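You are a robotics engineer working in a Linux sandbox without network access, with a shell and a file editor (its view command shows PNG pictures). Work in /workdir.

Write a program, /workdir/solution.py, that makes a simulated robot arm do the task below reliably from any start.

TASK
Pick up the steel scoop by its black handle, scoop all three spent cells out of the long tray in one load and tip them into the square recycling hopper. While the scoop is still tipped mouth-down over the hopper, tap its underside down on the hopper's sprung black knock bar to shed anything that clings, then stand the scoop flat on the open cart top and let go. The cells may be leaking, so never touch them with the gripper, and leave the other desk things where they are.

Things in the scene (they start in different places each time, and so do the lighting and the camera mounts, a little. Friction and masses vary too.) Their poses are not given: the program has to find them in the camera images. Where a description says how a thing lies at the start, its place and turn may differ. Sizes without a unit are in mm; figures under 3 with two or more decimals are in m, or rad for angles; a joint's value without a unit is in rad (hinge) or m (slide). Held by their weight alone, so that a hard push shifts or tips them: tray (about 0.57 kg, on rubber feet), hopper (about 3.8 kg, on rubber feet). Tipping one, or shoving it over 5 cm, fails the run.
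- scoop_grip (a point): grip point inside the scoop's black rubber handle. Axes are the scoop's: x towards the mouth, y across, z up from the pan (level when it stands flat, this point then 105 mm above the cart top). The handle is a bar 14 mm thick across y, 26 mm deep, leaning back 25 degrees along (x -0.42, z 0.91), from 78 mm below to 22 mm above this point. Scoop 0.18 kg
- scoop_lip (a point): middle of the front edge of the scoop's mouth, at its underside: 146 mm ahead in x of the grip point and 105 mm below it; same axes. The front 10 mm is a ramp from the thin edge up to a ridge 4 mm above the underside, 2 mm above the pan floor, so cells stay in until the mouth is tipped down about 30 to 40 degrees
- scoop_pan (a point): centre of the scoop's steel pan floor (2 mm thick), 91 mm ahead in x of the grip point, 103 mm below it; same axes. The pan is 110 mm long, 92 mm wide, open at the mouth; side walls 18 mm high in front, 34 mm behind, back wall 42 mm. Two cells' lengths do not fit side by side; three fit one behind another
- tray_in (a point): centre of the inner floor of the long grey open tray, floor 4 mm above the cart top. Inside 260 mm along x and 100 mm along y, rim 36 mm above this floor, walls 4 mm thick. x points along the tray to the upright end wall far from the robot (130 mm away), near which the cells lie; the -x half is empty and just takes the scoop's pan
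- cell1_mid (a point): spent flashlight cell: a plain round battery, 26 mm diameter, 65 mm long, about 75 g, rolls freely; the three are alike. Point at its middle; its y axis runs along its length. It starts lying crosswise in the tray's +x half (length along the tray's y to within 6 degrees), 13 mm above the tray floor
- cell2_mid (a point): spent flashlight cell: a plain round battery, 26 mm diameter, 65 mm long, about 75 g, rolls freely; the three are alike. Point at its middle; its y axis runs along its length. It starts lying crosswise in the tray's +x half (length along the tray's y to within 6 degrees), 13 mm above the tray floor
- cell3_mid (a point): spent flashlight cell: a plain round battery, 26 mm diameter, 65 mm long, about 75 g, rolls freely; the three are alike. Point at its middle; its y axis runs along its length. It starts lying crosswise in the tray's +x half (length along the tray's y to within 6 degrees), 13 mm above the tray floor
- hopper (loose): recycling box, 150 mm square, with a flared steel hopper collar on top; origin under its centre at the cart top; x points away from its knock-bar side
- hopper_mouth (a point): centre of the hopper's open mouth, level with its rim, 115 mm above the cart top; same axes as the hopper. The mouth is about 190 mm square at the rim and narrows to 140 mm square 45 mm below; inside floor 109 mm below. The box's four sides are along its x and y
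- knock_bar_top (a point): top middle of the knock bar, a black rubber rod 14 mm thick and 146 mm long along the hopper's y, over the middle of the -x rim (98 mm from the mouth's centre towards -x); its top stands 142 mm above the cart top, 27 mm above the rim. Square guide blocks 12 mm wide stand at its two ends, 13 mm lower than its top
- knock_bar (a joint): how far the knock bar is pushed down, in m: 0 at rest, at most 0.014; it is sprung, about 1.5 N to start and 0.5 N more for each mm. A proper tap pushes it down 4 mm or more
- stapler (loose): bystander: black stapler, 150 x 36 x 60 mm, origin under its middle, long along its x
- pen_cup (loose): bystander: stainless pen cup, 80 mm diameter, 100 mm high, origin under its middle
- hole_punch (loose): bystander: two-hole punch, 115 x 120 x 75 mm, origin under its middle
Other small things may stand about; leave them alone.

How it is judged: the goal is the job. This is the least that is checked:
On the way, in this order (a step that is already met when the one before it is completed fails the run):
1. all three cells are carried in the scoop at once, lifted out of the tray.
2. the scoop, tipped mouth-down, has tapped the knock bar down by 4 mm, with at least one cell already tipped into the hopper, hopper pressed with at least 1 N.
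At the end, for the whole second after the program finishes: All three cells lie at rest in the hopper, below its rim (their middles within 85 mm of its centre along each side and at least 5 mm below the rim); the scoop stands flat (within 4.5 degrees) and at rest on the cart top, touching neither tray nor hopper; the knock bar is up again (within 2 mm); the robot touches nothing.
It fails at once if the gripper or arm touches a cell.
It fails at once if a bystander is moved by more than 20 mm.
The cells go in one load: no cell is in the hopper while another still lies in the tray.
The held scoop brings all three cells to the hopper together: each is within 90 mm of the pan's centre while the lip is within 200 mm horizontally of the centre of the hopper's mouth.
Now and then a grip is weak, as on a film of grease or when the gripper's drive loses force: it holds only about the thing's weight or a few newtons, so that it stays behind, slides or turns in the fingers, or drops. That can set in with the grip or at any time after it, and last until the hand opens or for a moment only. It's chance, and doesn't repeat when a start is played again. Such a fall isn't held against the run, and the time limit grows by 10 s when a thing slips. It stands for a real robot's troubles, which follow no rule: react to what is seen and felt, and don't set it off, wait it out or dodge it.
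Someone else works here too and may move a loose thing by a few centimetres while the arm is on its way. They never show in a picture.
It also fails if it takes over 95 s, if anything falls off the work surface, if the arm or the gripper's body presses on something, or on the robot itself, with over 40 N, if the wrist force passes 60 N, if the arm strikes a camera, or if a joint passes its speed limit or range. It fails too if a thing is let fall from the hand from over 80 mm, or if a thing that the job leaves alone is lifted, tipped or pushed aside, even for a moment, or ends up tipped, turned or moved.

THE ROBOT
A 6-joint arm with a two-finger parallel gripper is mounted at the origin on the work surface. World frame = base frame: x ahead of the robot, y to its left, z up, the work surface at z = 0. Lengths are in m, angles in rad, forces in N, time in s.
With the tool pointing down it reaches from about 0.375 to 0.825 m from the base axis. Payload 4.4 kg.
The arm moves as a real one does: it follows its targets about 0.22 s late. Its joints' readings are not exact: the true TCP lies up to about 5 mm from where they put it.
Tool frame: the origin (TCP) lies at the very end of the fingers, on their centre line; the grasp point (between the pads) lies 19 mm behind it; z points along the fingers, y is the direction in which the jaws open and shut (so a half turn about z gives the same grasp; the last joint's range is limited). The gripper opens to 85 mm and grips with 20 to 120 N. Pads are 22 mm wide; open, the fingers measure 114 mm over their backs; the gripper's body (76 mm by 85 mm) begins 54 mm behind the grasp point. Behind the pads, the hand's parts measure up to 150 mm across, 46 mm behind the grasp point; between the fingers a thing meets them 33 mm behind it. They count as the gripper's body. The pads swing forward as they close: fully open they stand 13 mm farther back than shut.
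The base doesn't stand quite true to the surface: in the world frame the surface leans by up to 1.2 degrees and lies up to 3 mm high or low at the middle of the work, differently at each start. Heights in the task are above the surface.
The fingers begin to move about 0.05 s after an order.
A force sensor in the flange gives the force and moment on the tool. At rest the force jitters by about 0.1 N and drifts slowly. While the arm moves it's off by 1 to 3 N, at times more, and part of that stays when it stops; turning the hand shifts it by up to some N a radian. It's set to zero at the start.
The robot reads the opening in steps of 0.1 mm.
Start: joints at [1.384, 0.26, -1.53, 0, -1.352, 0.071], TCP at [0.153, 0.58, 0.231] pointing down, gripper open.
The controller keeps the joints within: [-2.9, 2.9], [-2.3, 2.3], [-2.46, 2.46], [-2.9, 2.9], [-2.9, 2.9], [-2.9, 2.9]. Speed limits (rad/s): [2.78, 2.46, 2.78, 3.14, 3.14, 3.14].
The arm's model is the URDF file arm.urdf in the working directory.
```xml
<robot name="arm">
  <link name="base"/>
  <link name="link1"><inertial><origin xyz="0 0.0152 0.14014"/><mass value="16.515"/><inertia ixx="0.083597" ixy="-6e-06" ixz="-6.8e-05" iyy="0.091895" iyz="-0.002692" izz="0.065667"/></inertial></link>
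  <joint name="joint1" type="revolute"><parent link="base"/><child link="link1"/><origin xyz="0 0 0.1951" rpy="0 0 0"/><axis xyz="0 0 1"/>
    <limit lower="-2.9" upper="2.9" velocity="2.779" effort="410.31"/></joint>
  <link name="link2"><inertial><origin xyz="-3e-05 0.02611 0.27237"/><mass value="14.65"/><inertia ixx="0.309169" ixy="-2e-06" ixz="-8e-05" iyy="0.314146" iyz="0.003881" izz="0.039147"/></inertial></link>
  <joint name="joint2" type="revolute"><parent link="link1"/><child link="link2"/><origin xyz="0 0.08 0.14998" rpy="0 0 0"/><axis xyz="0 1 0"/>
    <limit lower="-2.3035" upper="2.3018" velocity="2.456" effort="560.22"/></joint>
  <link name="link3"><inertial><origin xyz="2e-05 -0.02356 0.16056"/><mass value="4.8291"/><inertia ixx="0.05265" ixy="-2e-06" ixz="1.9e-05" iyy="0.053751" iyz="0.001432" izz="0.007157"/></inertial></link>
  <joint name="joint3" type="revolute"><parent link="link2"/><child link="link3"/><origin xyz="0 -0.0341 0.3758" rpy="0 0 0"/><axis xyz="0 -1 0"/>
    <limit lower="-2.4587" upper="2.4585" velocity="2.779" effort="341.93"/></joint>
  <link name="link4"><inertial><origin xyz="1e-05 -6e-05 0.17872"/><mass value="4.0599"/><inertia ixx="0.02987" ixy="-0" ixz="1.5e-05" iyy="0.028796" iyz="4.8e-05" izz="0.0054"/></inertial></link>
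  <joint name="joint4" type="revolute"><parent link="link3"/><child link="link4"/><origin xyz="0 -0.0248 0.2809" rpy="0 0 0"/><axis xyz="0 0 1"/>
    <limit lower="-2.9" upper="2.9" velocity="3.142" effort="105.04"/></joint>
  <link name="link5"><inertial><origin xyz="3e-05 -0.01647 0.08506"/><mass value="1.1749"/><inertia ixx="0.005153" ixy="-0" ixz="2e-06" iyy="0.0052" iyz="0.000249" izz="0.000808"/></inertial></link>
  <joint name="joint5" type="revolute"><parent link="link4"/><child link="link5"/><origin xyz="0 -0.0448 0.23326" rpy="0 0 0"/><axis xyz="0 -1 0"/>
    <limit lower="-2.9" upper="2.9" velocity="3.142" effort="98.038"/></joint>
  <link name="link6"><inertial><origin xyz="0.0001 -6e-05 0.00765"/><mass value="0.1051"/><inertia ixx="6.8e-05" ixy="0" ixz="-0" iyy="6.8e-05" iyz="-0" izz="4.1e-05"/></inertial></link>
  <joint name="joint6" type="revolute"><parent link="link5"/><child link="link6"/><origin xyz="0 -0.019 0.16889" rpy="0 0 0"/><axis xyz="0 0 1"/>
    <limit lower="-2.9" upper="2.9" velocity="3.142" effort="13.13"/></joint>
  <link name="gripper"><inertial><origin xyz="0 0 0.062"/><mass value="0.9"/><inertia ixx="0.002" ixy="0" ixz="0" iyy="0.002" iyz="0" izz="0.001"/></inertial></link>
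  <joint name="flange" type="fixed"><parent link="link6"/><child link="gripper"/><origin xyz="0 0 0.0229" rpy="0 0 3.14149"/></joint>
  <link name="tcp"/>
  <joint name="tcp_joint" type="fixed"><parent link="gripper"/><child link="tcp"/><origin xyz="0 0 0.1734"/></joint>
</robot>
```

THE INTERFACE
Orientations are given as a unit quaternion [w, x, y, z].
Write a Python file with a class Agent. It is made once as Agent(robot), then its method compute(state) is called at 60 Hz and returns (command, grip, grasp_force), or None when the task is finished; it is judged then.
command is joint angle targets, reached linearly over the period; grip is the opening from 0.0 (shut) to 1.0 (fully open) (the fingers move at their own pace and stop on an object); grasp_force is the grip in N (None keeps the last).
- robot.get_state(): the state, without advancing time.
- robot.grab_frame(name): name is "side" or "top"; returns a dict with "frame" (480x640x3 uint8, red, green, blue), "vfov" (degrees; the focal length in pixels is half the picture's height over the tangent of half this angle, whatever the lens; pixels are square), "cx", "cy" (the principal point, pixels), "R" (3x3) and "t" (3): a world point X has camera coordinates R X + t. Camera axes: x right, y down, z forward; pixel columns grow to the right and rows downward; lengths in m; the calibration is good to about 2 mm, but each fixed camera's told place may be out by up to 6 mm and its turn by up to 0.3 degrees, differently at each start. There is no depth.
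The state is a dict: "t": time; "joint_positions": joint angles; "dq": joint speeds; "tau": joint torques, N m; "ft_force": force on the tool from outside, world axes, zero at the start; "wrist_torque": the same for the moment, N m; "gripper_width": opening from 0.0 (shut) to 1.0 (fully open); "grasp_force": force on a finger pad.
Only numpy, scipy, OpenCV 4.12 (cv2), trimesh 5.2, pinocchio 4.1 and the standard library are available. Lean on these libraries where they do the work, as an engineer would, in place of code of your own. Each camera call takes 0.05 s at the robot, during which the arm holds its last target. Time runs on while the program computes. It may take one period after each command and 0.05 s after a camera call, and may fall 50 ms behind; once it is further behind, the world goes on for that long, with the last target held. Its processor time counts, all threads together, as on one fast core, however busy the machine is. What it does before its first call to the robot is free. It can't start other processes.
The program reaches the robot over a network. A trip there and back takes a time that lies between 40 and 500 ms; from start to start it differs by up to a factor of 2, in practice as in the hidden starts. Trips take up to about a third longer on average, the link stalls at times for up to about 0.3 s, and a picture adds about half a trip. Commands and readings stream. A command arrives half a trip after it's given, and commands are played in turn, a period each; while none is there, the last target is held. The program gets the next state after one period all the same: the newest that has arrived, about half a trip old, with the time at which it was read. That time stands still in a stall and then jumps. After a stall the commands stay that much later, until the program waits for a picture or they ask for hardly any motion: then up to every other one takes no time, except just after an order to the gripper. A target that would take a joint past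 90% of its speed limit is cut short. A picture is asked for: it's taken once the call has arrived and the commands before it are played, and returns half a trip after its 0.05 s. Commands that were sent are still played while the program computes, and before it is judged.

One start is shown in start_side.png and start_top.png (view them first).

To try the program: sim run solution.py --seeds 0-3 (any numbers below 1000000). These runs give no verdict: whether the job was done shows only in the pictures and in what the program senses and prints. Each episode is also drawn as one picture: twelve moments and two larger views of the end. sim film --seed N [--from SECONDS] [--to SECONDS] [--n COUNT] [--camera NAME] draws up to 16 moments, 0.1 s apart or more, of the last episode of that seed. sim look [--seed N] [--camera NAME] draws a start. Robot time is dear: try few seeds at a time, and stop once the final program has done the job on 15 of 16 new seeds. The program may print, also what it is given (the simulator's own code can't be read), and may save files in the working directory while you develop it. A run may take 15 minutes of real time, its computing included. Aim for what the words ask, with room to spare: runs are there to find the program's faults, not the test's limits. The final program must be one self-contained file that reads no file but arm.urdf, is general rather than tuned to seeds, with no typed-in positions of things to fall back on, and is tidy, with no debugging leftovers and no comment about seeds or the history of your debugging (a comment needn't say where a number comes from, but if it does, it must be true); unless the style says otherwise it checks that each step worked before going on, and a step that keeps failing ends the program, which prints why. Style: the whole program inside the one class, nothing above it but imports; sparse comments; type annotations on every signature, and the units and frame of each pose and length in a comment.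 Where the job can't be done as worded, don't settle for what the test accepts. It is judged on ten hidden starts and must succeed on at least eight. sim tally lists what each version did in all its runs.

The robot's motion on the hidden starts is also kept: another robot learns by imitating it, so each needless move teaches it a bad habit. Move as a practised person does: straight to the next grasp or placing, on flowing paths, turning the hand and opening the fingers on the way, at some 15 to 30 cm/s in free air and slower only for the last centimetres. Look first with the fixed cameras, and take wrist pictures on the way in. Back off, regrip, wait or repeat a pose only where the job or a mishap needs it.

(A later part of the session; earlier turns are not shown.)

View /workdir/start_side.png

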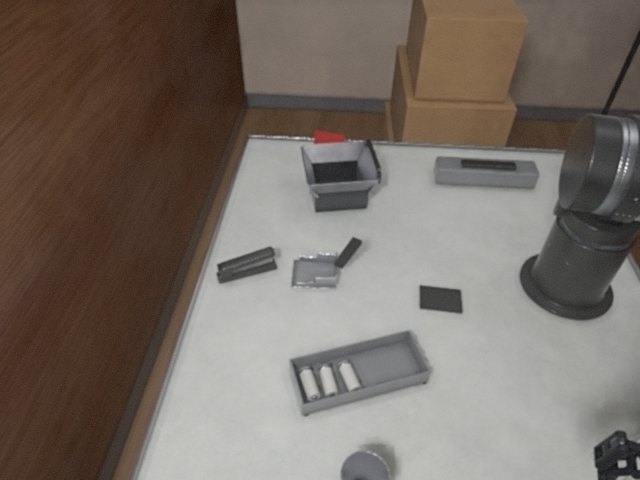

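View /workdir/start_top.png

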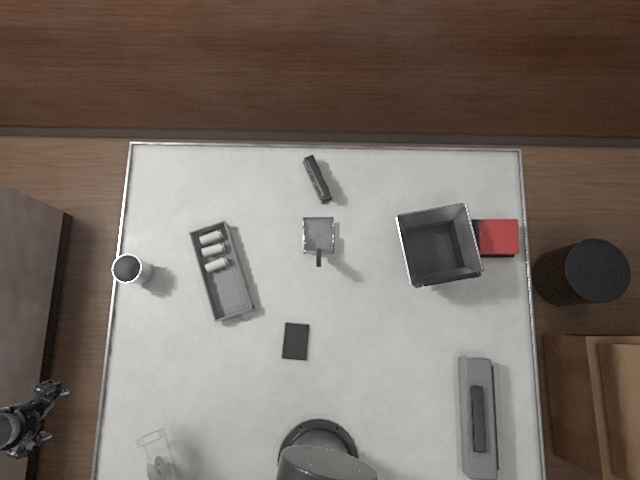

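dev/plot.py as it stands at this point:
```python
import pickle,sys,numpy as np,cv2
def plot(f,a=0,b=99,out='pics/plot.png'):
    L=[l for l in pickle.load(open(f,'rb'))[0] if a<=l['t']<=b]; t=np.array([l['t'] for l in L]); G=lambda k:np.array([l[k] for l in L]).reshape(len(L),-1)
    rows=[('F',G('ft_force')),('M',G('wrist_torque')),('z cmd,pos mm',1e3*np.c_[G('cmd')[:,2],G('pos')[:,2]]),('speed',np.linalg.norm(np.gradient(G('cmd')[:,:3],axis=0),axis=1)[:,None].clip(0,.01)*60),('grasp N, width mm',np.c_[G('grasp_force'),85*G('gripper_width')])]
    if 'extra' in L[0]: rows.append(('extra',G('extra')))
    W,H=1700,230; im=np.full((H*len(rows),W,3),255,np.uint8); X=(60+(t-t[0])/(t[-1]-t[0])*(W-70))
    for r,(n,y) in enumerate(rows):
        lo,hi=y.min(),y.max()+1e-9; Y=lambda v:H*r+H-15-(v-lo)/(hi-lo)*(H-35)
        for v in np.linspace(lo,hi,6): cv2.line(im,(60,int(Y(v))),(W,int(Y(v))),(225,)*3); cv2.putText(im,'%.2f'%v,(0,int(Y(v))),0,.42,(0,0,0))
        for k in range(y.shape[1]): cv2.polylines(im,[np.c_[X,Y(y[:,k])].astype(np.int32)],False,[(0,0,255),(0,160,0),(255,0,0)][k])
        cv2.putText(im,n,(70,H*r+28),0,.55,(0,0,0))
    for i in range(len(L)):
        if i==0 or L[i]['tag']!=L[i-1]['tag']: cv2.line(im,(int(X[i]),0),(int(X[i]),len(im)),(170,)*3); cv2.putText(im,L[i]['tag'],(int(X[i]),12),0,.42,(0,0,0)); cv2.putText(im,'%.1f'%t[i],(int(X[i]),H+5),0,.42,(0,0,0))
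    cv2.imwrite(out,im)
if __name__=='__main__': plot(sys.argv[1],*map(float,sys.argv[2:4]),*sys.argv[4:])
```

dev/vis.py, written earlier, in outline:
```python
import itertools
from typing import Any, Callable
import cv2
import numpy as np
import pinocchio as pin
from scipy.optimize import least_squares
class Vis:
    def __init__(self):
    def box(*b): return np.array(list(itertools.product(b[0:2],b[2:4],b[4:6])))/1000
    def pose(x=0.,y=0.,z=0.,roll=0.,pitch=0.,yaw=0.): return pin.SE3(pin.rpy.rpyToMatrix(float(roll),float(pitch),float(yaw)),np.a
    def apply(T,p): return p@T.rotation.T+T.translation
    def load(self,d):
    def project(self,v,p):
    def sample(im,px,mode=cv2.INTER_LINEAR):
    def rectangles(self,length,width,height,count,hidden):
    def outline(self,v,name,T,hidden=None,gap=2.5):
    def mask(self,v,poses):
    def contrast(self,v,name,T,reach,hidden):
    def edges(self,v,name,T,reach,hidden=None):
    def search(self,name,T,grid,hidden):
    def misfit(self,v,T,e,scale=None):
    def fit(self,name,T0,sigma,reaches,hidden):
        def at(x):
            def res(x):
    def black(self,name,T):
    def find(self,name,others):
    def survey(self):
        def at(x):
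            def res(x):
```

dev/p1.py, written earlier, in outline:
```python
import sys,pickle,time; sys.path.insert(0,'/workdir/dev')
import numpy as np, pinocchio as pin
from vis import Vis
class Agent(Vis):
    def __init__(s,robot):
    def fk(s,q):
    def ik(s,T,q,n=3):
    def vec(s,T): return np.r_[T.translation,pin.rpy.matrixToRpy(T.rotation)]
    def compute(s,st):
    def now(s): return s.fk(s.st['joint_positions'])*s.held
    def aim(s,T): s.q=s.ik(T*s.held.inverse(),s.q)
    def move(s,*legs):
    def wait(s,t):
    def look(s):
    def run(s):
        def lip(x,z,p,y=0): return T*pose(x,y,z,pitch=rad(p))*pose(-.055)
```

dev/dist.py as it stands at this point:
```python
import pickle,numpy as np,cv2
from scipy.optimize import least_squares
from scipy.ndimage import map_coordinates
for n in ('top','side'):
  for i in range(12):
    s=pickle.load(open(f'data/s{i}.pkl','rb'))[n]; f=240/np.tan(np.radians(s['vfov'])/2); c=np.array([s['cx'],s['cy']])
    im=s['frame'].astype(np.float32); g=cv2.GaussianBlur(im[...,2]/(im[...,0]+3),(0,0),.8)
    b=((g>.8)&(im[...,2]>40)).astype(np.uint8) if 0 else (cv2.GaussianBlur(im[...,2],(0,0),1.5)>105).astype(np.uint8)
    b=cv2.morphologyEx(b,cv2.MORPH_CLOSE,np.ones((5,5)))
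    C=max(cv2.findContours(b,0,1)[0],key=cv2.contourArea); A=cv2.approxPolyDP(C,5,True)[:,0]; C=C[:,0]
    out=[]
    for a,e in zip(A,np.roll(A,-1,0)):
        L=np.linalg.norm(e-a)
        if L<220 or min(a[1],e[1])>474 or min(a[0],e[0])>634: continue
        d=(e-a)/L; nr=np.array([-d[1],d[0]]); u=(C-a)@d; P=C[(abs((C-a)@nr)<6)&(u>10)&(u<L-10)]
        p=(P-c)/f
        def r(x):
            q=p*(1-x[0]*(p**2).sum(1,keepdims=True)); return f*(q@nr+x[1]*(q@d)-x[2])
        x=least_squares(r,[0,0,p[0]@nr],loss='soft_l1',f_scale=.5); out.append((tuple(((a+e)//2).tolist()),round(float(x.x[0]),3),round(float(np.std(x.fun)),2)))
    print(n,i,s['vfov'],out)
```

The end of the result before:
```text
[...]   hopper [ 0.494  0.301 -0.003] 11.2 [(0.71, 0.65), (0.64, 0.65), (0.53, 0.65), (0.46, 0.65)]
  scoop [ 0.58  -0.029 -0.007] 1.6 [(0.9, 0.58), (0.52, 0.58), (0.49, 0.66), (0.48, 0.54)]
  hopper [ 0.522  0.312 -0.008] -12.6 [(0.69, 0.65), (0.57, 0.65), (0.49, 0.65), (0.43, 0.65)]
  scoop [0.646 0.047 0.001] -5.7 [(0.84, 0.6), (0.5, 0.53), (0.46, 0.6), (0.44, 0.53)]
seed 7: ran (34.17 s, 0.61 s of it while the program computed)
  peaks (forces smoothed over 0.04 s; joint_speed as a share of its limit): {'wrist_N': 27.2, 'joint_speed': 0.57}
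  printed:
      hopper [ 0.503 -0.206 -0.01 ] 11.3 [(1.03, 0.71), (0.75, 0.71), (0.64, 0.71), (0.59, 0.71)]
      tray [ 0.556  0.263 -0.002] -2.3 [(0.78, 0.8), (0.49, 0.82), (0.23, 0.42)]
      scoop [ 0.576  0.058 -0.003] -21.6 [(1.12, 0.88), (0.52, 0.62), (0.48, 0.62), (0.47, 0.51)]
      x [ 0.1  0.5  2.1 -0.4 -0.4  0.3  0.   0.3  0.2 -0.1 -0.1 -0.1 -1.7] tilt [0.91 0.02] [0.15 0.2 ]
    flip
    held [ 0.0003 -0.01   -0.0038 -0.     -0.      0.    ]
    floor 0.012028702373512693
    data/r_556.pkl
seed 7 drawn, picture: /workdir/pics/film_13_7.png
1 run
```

```bash
cd /workdir; python3 dev/plot.py data/r_556.pkl; cat > dev/pv.py <<'E'
import sys,pickle,numpy as np,cv2,pinocchio as pin
from vis import Vis
pics=pickle.load(open(sys.argv[1],'rb'))[1]
V=Vis(); V.load(pics[0]); V.survey(); ims=[]
for d in pics[1:]:
    V.load(d); T=pin.SE3(d['now']); im=np.hstack([V.draw(c,'scoop',T,None,330,65) for c in V.views]); cv2.putText(im,d['tag'],(5,20),0,.7,(0,255,255)); ims.append(im)
while len(ims)%3: ims.append(ims[0]*0)
cv2.imwrite('pics/pv.png',np.vstack([np.hstack(ims[i:i+3]) for i in range(0,len(ims),3)]))
E
python3 dev/pv.py data/r_556.pkl
```

View /workdir/pics/plot.png

View /workdir/pics/pv.png

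View /workdir/pics/film_13_7.png

```text
  hopper [ 0.503 -0.206 -0.01 ] 11.3 [(1.03, 0.71), (0.75, 0.71), (0.64, 0.71), (0.59, 0.71)]
  tray [ 0.556  0.263 -0.002] -2.3 [(0.78, 0.8), (0.49, 0.82), (0.23, 0.42)]
  scoop [ 0.576  0.058 -0.003] -21.6 [(1.12, 0.88), (0.52, 0.62), (0.48, 0.62), (0.47, 0.51)]
  x [ 0.1  0.5  2.1 -0.4 -0.4  0.3  0.   0.3  0.2 -0.1 -0.1 -0.1 -1.7] tilt [0.91 0.02] [0.15 0.2 ]
```

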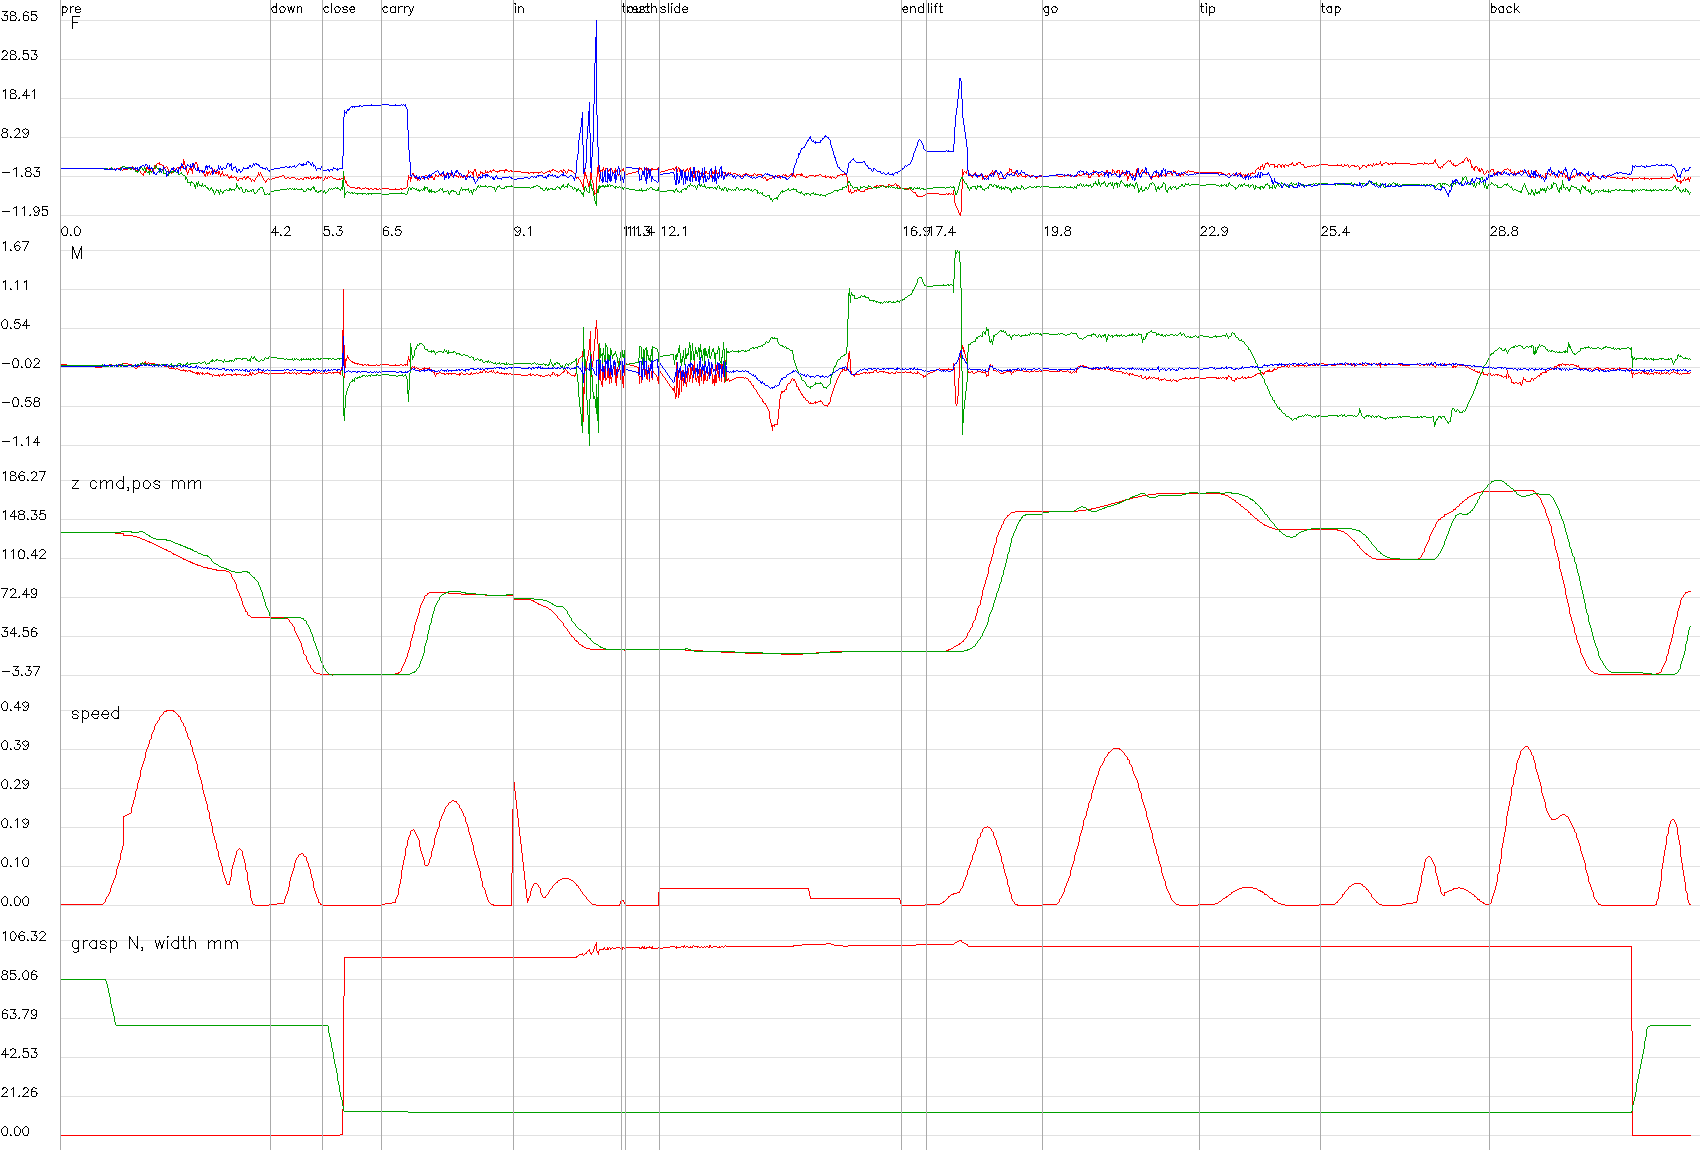

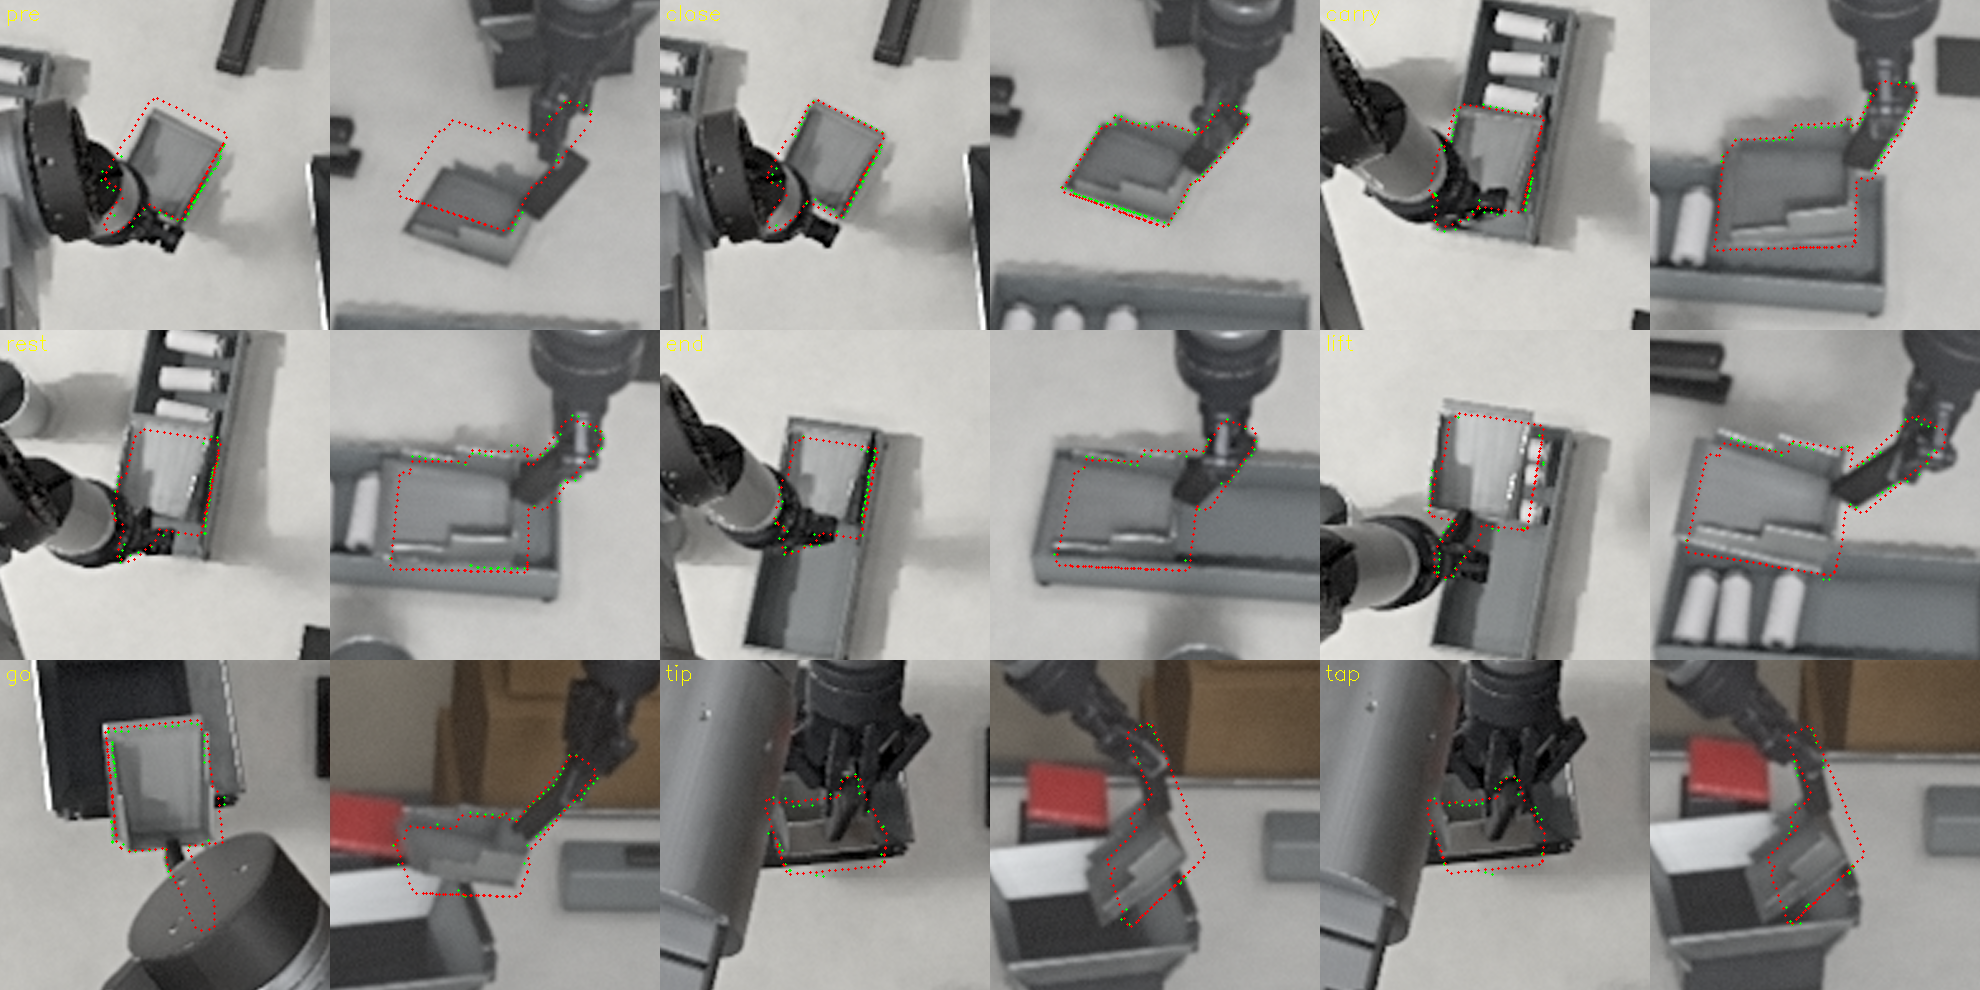

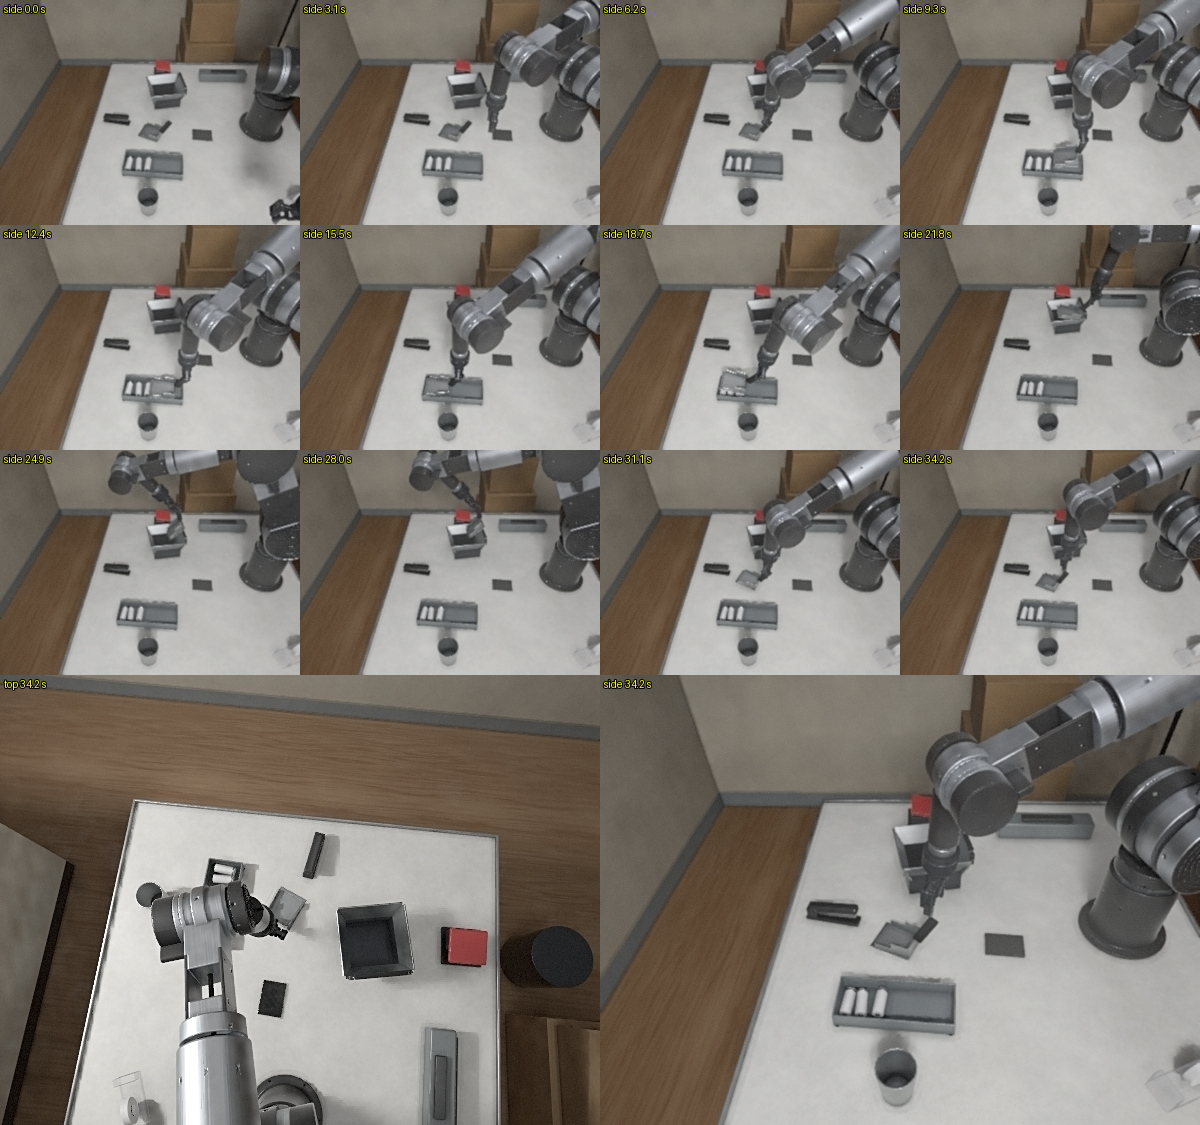

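```bash
cd /workdir; cat > dev/lag.py <<'E'
import sys,pickle,numpy as np,pinocchio as pin
sys.path.insert(0,'dev'); from p1 import Agent
np.set_printoptions(precision=3,suppress=True,linewidth=200)
L,pics=pickle.load(open('data/r_556.pkl','rb')); A=Agent(None)
t=np.array([l['t'] for l in L]); Q=np.array([l['joint_positions'] for l in L])
C=np.array([A.ik(A.pose(*l['cmd'])*A.pose(*l['pos']).inverse()*A.fk(l['joint_positions']),l['joint_positions'],6) for l in L])
tag=np.array([l['tag'] for l in L]); n=np.arange(len(L))
for g in dict.fromkeys(tag):
    m=tag==g; out=[]
    for j in range(6):
        ds=np.arange(5,40,.25); e=[np.std(np.interp(n[m]-d,n,C[:,j])-Q[m,j]) for d in ds]; out.append((ds[np.argmin(e)]/60,min(e)*1e3))
    print(g,np.array(out)[:,0],np.array(out)[:,1],Q[m][-1])
for i in np.flatnonzero((tag=='close')|(tag=='slide'))[::8]: l=L[i]; print(l['tag'],round(l['t'],2),l['cmd'][:3]*1e3,l['pos'][:3]*1e3,l['ft_force'],l['wrist_torque'],l['tau'][1:3])
E
python3 dev/lag.py; python3 dev/plot.py data/r_556.pkl 18.3 40
```

View /workdir/pics/plot.png

```text
pre [0.429 0.438 0.442 0.583 0.417 0.429] [4.269 5.367 7.091 0.496 2.411 4.624] [ 0.292  0.01  -1.99  -0.044 -1.073  0.693]
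down [0.508 0.304 0.271 0.275 0.275 0.275] [0.245 1.838 0.668 0.147 3.439 0.256] [ 0.291  0.074 -2.028 -0.047 -0.972  0.7  ]
close [0.117 0.275 0.275 0.421 0.312 0.342] [0.013 0.272 0.05  0.29  1.508 0.275] [ 0.291  0.093 -2.036 -0.049 -0.942  0.702]
carry [0.271 0.287 0.287 0.275 0.283 0.275] [1.743 1.437 2.8   1.354 3.099 0.627] [ 0.591  0.118 -1.797  0.067 -1.288  0.612]
in [0.275 0.304 0.292 0.304 0.275 0.275] [0.659 2.135 2.105 1.076 2.475 0.994] [ 0.658  0.107 -1.931  0.015 -1.095  0.694]
touch [0.467 0.55  0.467 0.571 0.558 0.579] [0.017 0.017 0.014 0.026 0.029 0.022] [ 0.658  0.107 -1.931  0.014 -1.094  0.694]
rest [0.175 0.662 0.625 0.192 0.625 0.662] [0.011 0.303 0.176 0.032 0.642 0.14 ] [ 0.658  0.107 -1.931  0.014 -1.093  0.694]
slide [0.271 0.271 0.258 0.329 0.321 0.267] [0.997 1.192 1.646 0.844 1.029 0.402] [ 0.532  0.359 -1.646 -0.006 -1.1    0.576]
end [0.312 0.325 0.329 0.275 0.354 0.304] [0.122 0.278 0.349 0.021 0.083 0.146] [ 0.528  0.37  -1.633 -0.006 -1.102  0.572]
lift [0.317 0.308 0.308 0.304 0.292 0.283] [2.364 1.896 6.55  6.379 9.981 6.54 ] [ 0.652  0.013 -1.854 -0.176 -1.072  0.765]
go [0.287 0.296 0.304 0.283 0.292 0.283] [ 6.247  4.842  5.603  2.854  2.479 10.886] [-0.727 -0.45  -2.154  0.229 -1.294 -0.973]
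tip [0.287 0.287 0.283 0.287 0.279 0.279] [5.056 3.888 6.813 6.695 9.034 8.431] [-0.187  0.554 -1.302 -0.271 -1.981 -0.41 ]
tap [0.358 0.354 0.362 0.35  0.354 0.338] [1.603 8.966 6.931 2.807 8.495 2.798] [-0.459 -0.2   -1.897 -0.02  -1.49  -0.666]
back [0.342 0.342 0.379 0.392 0.325 0.333] [ 7.703  5.044  5.954  4.36   8.425 14.674] [ 0.309  0.031 -1.987 -0.05  -1.06   0.714]
close 5.28 [576.853  57.448  -2.459] [574.988  55.911   7.987] [-2.461 -5.917 -0.058] [-0.103  0.092 -0.074] [-40.412   9.855]
close 5.41 [576.853  57.448  -2.459] [573.801  55.553  -2.218] [-1.975 -5.356 -0.398] [-0.093  0.103 -0.075] [-60.047  10.266]
close 5.54 [576.853  57.448  -2.459] [575.548  56.034  -3.219] [-2.485 -4.928 -0.013] [-0.097  0.089 -0.062] [-48.047   5.747]
close 5.67 [576.853  57.448  -2.459] [576.63   56.37   -2.962] [-2.439 -5.273  0.118] [-0.065  0.102 -0.057] [-56.816   3.05 ]
close 5.82 [576.853  57.448  -2.459] [577.254  56.271  -2.699] [-4.509 -6.19  15.634] [ 0.092 -0.286 -0.089] [-58.417   1.862]
close 5.95 [576.853  57.448  -2.459] [577.279  56.304  -2.681] [-5.056 -6.274 16.114] [ 0.031 -0.178 -0.078] [-58.041   1.677]
close 6.08 [576.853  57.448  -2.459] [577.298  56.283  -2.671] [-5.047 -6.543 16.281] [ 0.011 -0.151 -0.09 ] [-57.934   1.621]
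close 6.21 [576.853  57.448  -2.459] [577.259  56.291  -2.697] [-5.306 -6.387 16.351] [ 0.01  -0.149 -0.098] [-57.913   1.63 ]
close 6.34 [576.853  57.448  -2.459] [577.258  56.268  -2.7  ] [-5.163 -6.378 16.542] [ 0.001 -0.142 -0.096] [-57.89    1.605]
slide 12.07 [502.04  265.619  21.643] [501.687 266.361  21.801] [-0.915 -5.88  -1.428] [-0.065  0.132  0.047] [-58.421   5.687]
slide 12.47 [507.351 265.404  21.262] [501.685 266.391  21.81 ] [ 0.045 -6.088 -3.608] [-0.382  0.287 -0.056] [-50.775   8.355]
slide 12.59 [512.663 265.189  20.922] [502.092 266.035  21.943] [-0.433 -5.28  -3.888] [-0.221  0.244  0.02 ] [-1.916 31.401]
slide 12.72 [517.976 264.974  20.545] [502.071 265.064  20.515] [-0.686 -4.316 -3.228] [-0.241  0.32   0.018] [23.884 72.093]
slide 12.87 [523.289 264.759  20.195] [508.288 264.664  19.193] [-0.695 -4.181 -4.161] [-0.287  0.246 -0.001] [-3.609 66.725]
slide 12.99 [528.604 264.544  19.846] [515.652 264.786  19.301] [-0.659 -4.498 -3.368] [-0.181  0.241  0.057] [-20.357  56.998]
slide 13.12 [533.919 264.329  19.478] [521.728 264.4    19.157] [-0.653 -4.799 -3.221] [-0.256  0.215 -0.002] [-16.543  60.45 ]
slide 13.26 [539.234 264.114  19.097] [527.348 264.22   19.417] [-0.662 -4.556 -1.961] [-0.219  0.245 -0.149] [-7.316 62.768]
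slide 13.4 [544.551 263.898  18.758] [533.493 264.36   19.734] [-1.662 -5.082 -1.963] [-0.087  0.241 -0.059] [-5.8   61.467]
slide 13.53 [549.868 263.683  18.406] [538.512 264.136  19.329] [-1.576 -5.456 -1.721] [-0.203  0.221 -0.083] [-9.941 61.681]
slide 13.66 [555.194 263.465  18.174] [543.731 263.851  18.687] [-1.68  -5.361 -1.768] [-0.165  0.194 -0.079] [-13.097  62.062]
slide 13.79 [560.523 263.247  17.995] [548.88  263.625  18.292] [-1.296 -5.229 -1.321] [-0.176  0.205 -0.071] [-7.639 65.683]
slide 13.93 [565.852 263.028  17.816] [554.306 263.459  18.325] [-1.71  -5.875 -2.605] [-0.28   0.261 -0.137] [-6.138 65.287]
slide 14.06 [571.18  262.81   17.618] [560.165 263.469  18.229] [-1.481 -6.111 -2.01 ] [-0.417  0.276 -0.208] [-11.398  63.469]
slide 14.19 [576.509 262.591  17.456] [565.973 263.42   17.865] [-2.315 -7.19  -1.096] [-0.542  0.319 -0.279] [-15.523  63.991]
slide 14.33 [581.838 262.372  17.311] [572.194 263.451  17.701] [-2.264 -8.36  -1.654] [-0.939  0.41  -0.335] [-16.199  65.069]
slide 14.47 [587.167 262.153  17.121] [578.061 263.517  17.807] [-1.639 -6.726 -2.011] [-0.561  0.3   -0.268] [-15.612  64.885]
slide 14.59 [592.495 261.935  16.929] [582.453 262.934  17.78 ] [-1.53  -5.568 -2.267] [-0.341  0.275 -0.164] [-15.345  63.515]
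slide 14.73 [597.824 261.717  16.728] [587.783 262.416  17.574] [-1.952 -5.44  -1.416] [-0.188  0.216 -0.094] [-16.444  63.475]
slide 14.87 [603.153 261.494  16.823] [593.05  261.985  17.48 ] [-1.553 -6.019  4.016] [-0.349 -0.117 -0.11 ] [-15.847  61.505]
slide 15.0 [608.481 261.266  17.212] [598.475 261.639  17.554] [-2.162 -6.306  6.124] [-0.476 -0.237 -0.15 ] [-15.026  60.059]
slide 15.12 [612.561 261.089  17.688] [603.569 261.352  17.742] [-1.672 -6.499  7.523] [-0.544 -0.303 -0.152] [-15.335  59.821]
slide 15.22 [614.56  260.998  18.166] [607.295 261.165  18.004] [-1.701 -6.586  6.756] [-0.525 -0.256 -0.141] [-17.6    58.873]
slide 15.39 [616.558 260.908  18.644] [613.01  260.83   18.274] [-1.752 -7.143  8.628] [-0.58  -0.319 -0.163] [-34.681  51.36 ]
slide 15.53 [618.557 260.817  19.117] [615.057 260.653  18.489] [-2.442 -6.095  5.707] [-0.441 -0.157 -0.126] [-23.78  57.35]
slide 15.67 [620.555 260.731  19.284] [616.702 260.399  18.898] [-1.807 -5.609  0.409] [-0.149  0.087 -0.053] [-20.283  60.908]
slide 15.79 [622.553 260.649  19.224] [618.2   260.165  19.098] [-1.193 -4.74  -1.009] [-0.056  0.149 -0.025] [-22.164  61.93 ]
slide 15.93 [624.552 260.566  19.255] [619.522 260.097  19.115] [-6.348 -4.182  2.208] [-0.097  1.048 -0.129] [-23.049  62.11 ]
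slide 16.06 [626.55  260.48   19.395] [621.452 260.382  19.137] [-5.556 -5.453  1.587] [-0.122  0.986 -0.087] [-23.14   62.389]
slide 16.2 [628.548 260.396  19.512] [623.591 260.434  19.187] [-5.403 -4.718  1.203] [-0.095  0.981 -0.049] [-24.404  62.474]
slide 16.33 [630.546 260.312  19.522] [625.581 260.403  19.231] [-5.031 -4.844 -0.109] [-0.102  0.941 -0.06 ] [-25.181  62.752]
slide 16.46 [632.545 260.23   19.473] [627.467 260.328  19.331] [-4.582 -4.762 -0.66 ] [-0.092  0.907 -0.038] [-25.665  63.131]
slide 16.59 [634.543 260.149  19.377] [629.488 260.281  19.4  ] [-4.597 -4.682 -1.073] [-0.085  0.926 -0.047] [-25.999  63.296]
slide 16.73 [636.541 260.068  19.253] [631.493 260.219  19.412] [-4.228 -4.657 -1.321] [-0.101  0.916 -0.047] [-26.371  63.3  ]
slide 16.86 [638.539 259.986  19.138] [633.487 260.161  19.38 ] [-4.311 -5.135 -0.9  ] [-0.105  0.925 -0.057] [-26.568  63.178]
```

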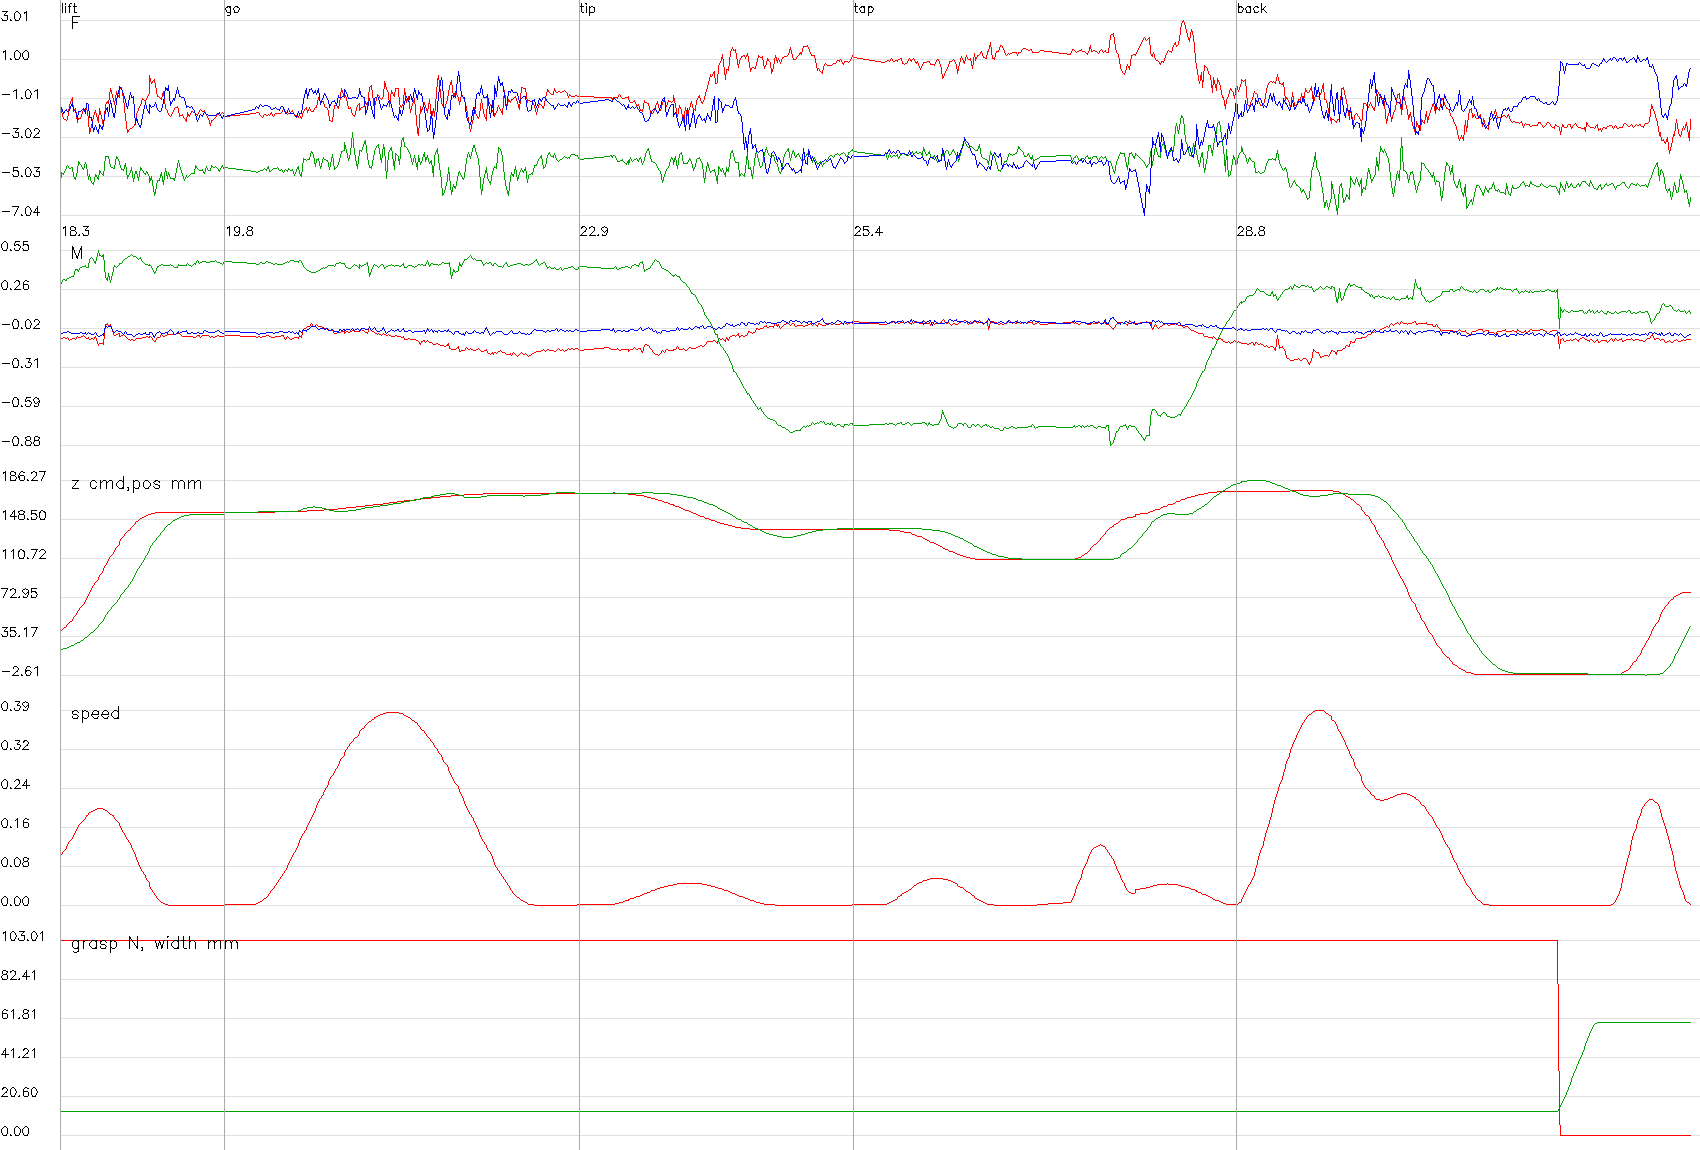

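```bash
cd /workdir; cat > dev/dist.py <<'E'
import pickle,numpy as np,cv2
from scipy.optimize import least_squares
from scipy.ndimage import map_coordinates,uniform_filter1d
for n in ('top','side'):
  K=[]
  for i in range(12):
    s=pickle.load(open(f'data/s{i}.pkl','rb'))[n]; f=240/np.tan(np.radians(s['vfov'])/2); c=np.array([s['cx'],s['cy']])
    g=cv2.cvtColor(s['frame'],cv2.COLOR_RGB2GRAY)
    for l in cv2.createLineSegmentDetector(0).detect(g)[0][:,0]:
        a,e=l[:2],l[2:]; L=np.linalg.norm(e-a)
        if L<170: continue
        d=(e-a)/L; nr=np.array([-d[1],d[0]])
        if abs((a-c)@nr)<70: continue
        u=np.arange(8,L-8); o=np.arange(-2.5,2.51,.1); P=a+u[:,None,None]*d+o[:,None]*nr
        G=np.gradient(map_coordinates(cv2.GaussianBlur(g.astype(float),(0,0),.7),[P[...,1],P[...,0]],order=3),axis=1); G*=np.sign(G[:,20:30].mean())
        p=(a+u[:,None]*d+o[G.argmax(1)][:,None]*nr-c)/f
        def r(x):
            q=p*(1-x[0]*(p**2).sum(1,keepdims=True)); return f*(q@nr+x[1]*(q@d)-x[2])
        x=least_squares(r,[0,0,p[0]@nr],loss='soft_l1',f_scale=.2); sd=np.std(x.fun)*np.sqrt(np.linalg.inv(x.jac.T@x.jac)[0,0])
        K.append((sd,x.x[0],*((a+e)/2),L))
  K=np.array(sorted(K)); np.set_printoptions(precision=3,suppress=True); print(n,len(K),np.median(K[:,1])); print(K[:14])
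E
python3 dev/dist.py
```

```text
top 107 -0.0003018816567988084
[[  0.     -0.    319.388  35.142 640.2  ]
 [  0.     -0.    319.374  79.421 637.618]
 [  0.     -0.    319.37   67.602 638.39 ]
 [  0.     -0.    117.124 325.001 306.251]
 [  0.     -0.001 106.066 322.499 311.253]
 [  0.     -0.001 319.378 107.585 638.039]
 [  0.     -0.002 108.014 309.477 343.94 ]
 [  0.001  -0.    233.725   9.379 466.627]
 [  0.001  -0.005 103.826 308.687 341.101]
 [  0.001  -0.    105.632 307.01  350.35 ]
 [  0.001  -0.001 117.232 310.596 337.228]
 [  0.001  -0.001 114.573 323.177 310.724]
 [  0.001  -0.009 103.018 304.62  355.501]
 [  0.001   0.001 319.379  10.211 637.647]]
side 45 0.004261927530697476
[[  0.001  -0.001  77.907 269.888 343.231]
 [  0.002   0.017 180.514 315.055 352.79 ]
 [  0.002   0.026 182.2   308.199 359.673]
 [  0.002   0.025 180.435 308.189 357.026]
 [  0.002   0.02  182.292 311.738 349.104]
 [  0.002  -0.002 110.469 292.415 424.084]
 [  0.002   0.026 190.689 312.971 352.231]
 [  0.002  -0.011 122.4   312.73  361.596]
 [  0.003  -0.     73.548 257.374 277.853]
 [  0.004  -0.005 407.472 151.736 306.536]
 [  0.004   0.024 191.31  310.678 358.669]
 [  0.006  -0.017 262.49  135.731 228.78 ]
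 [  0.006   0.005 461.161 155.813 199.143]
 [  0.007   0.017 462.508 145.301 186.254]]
```

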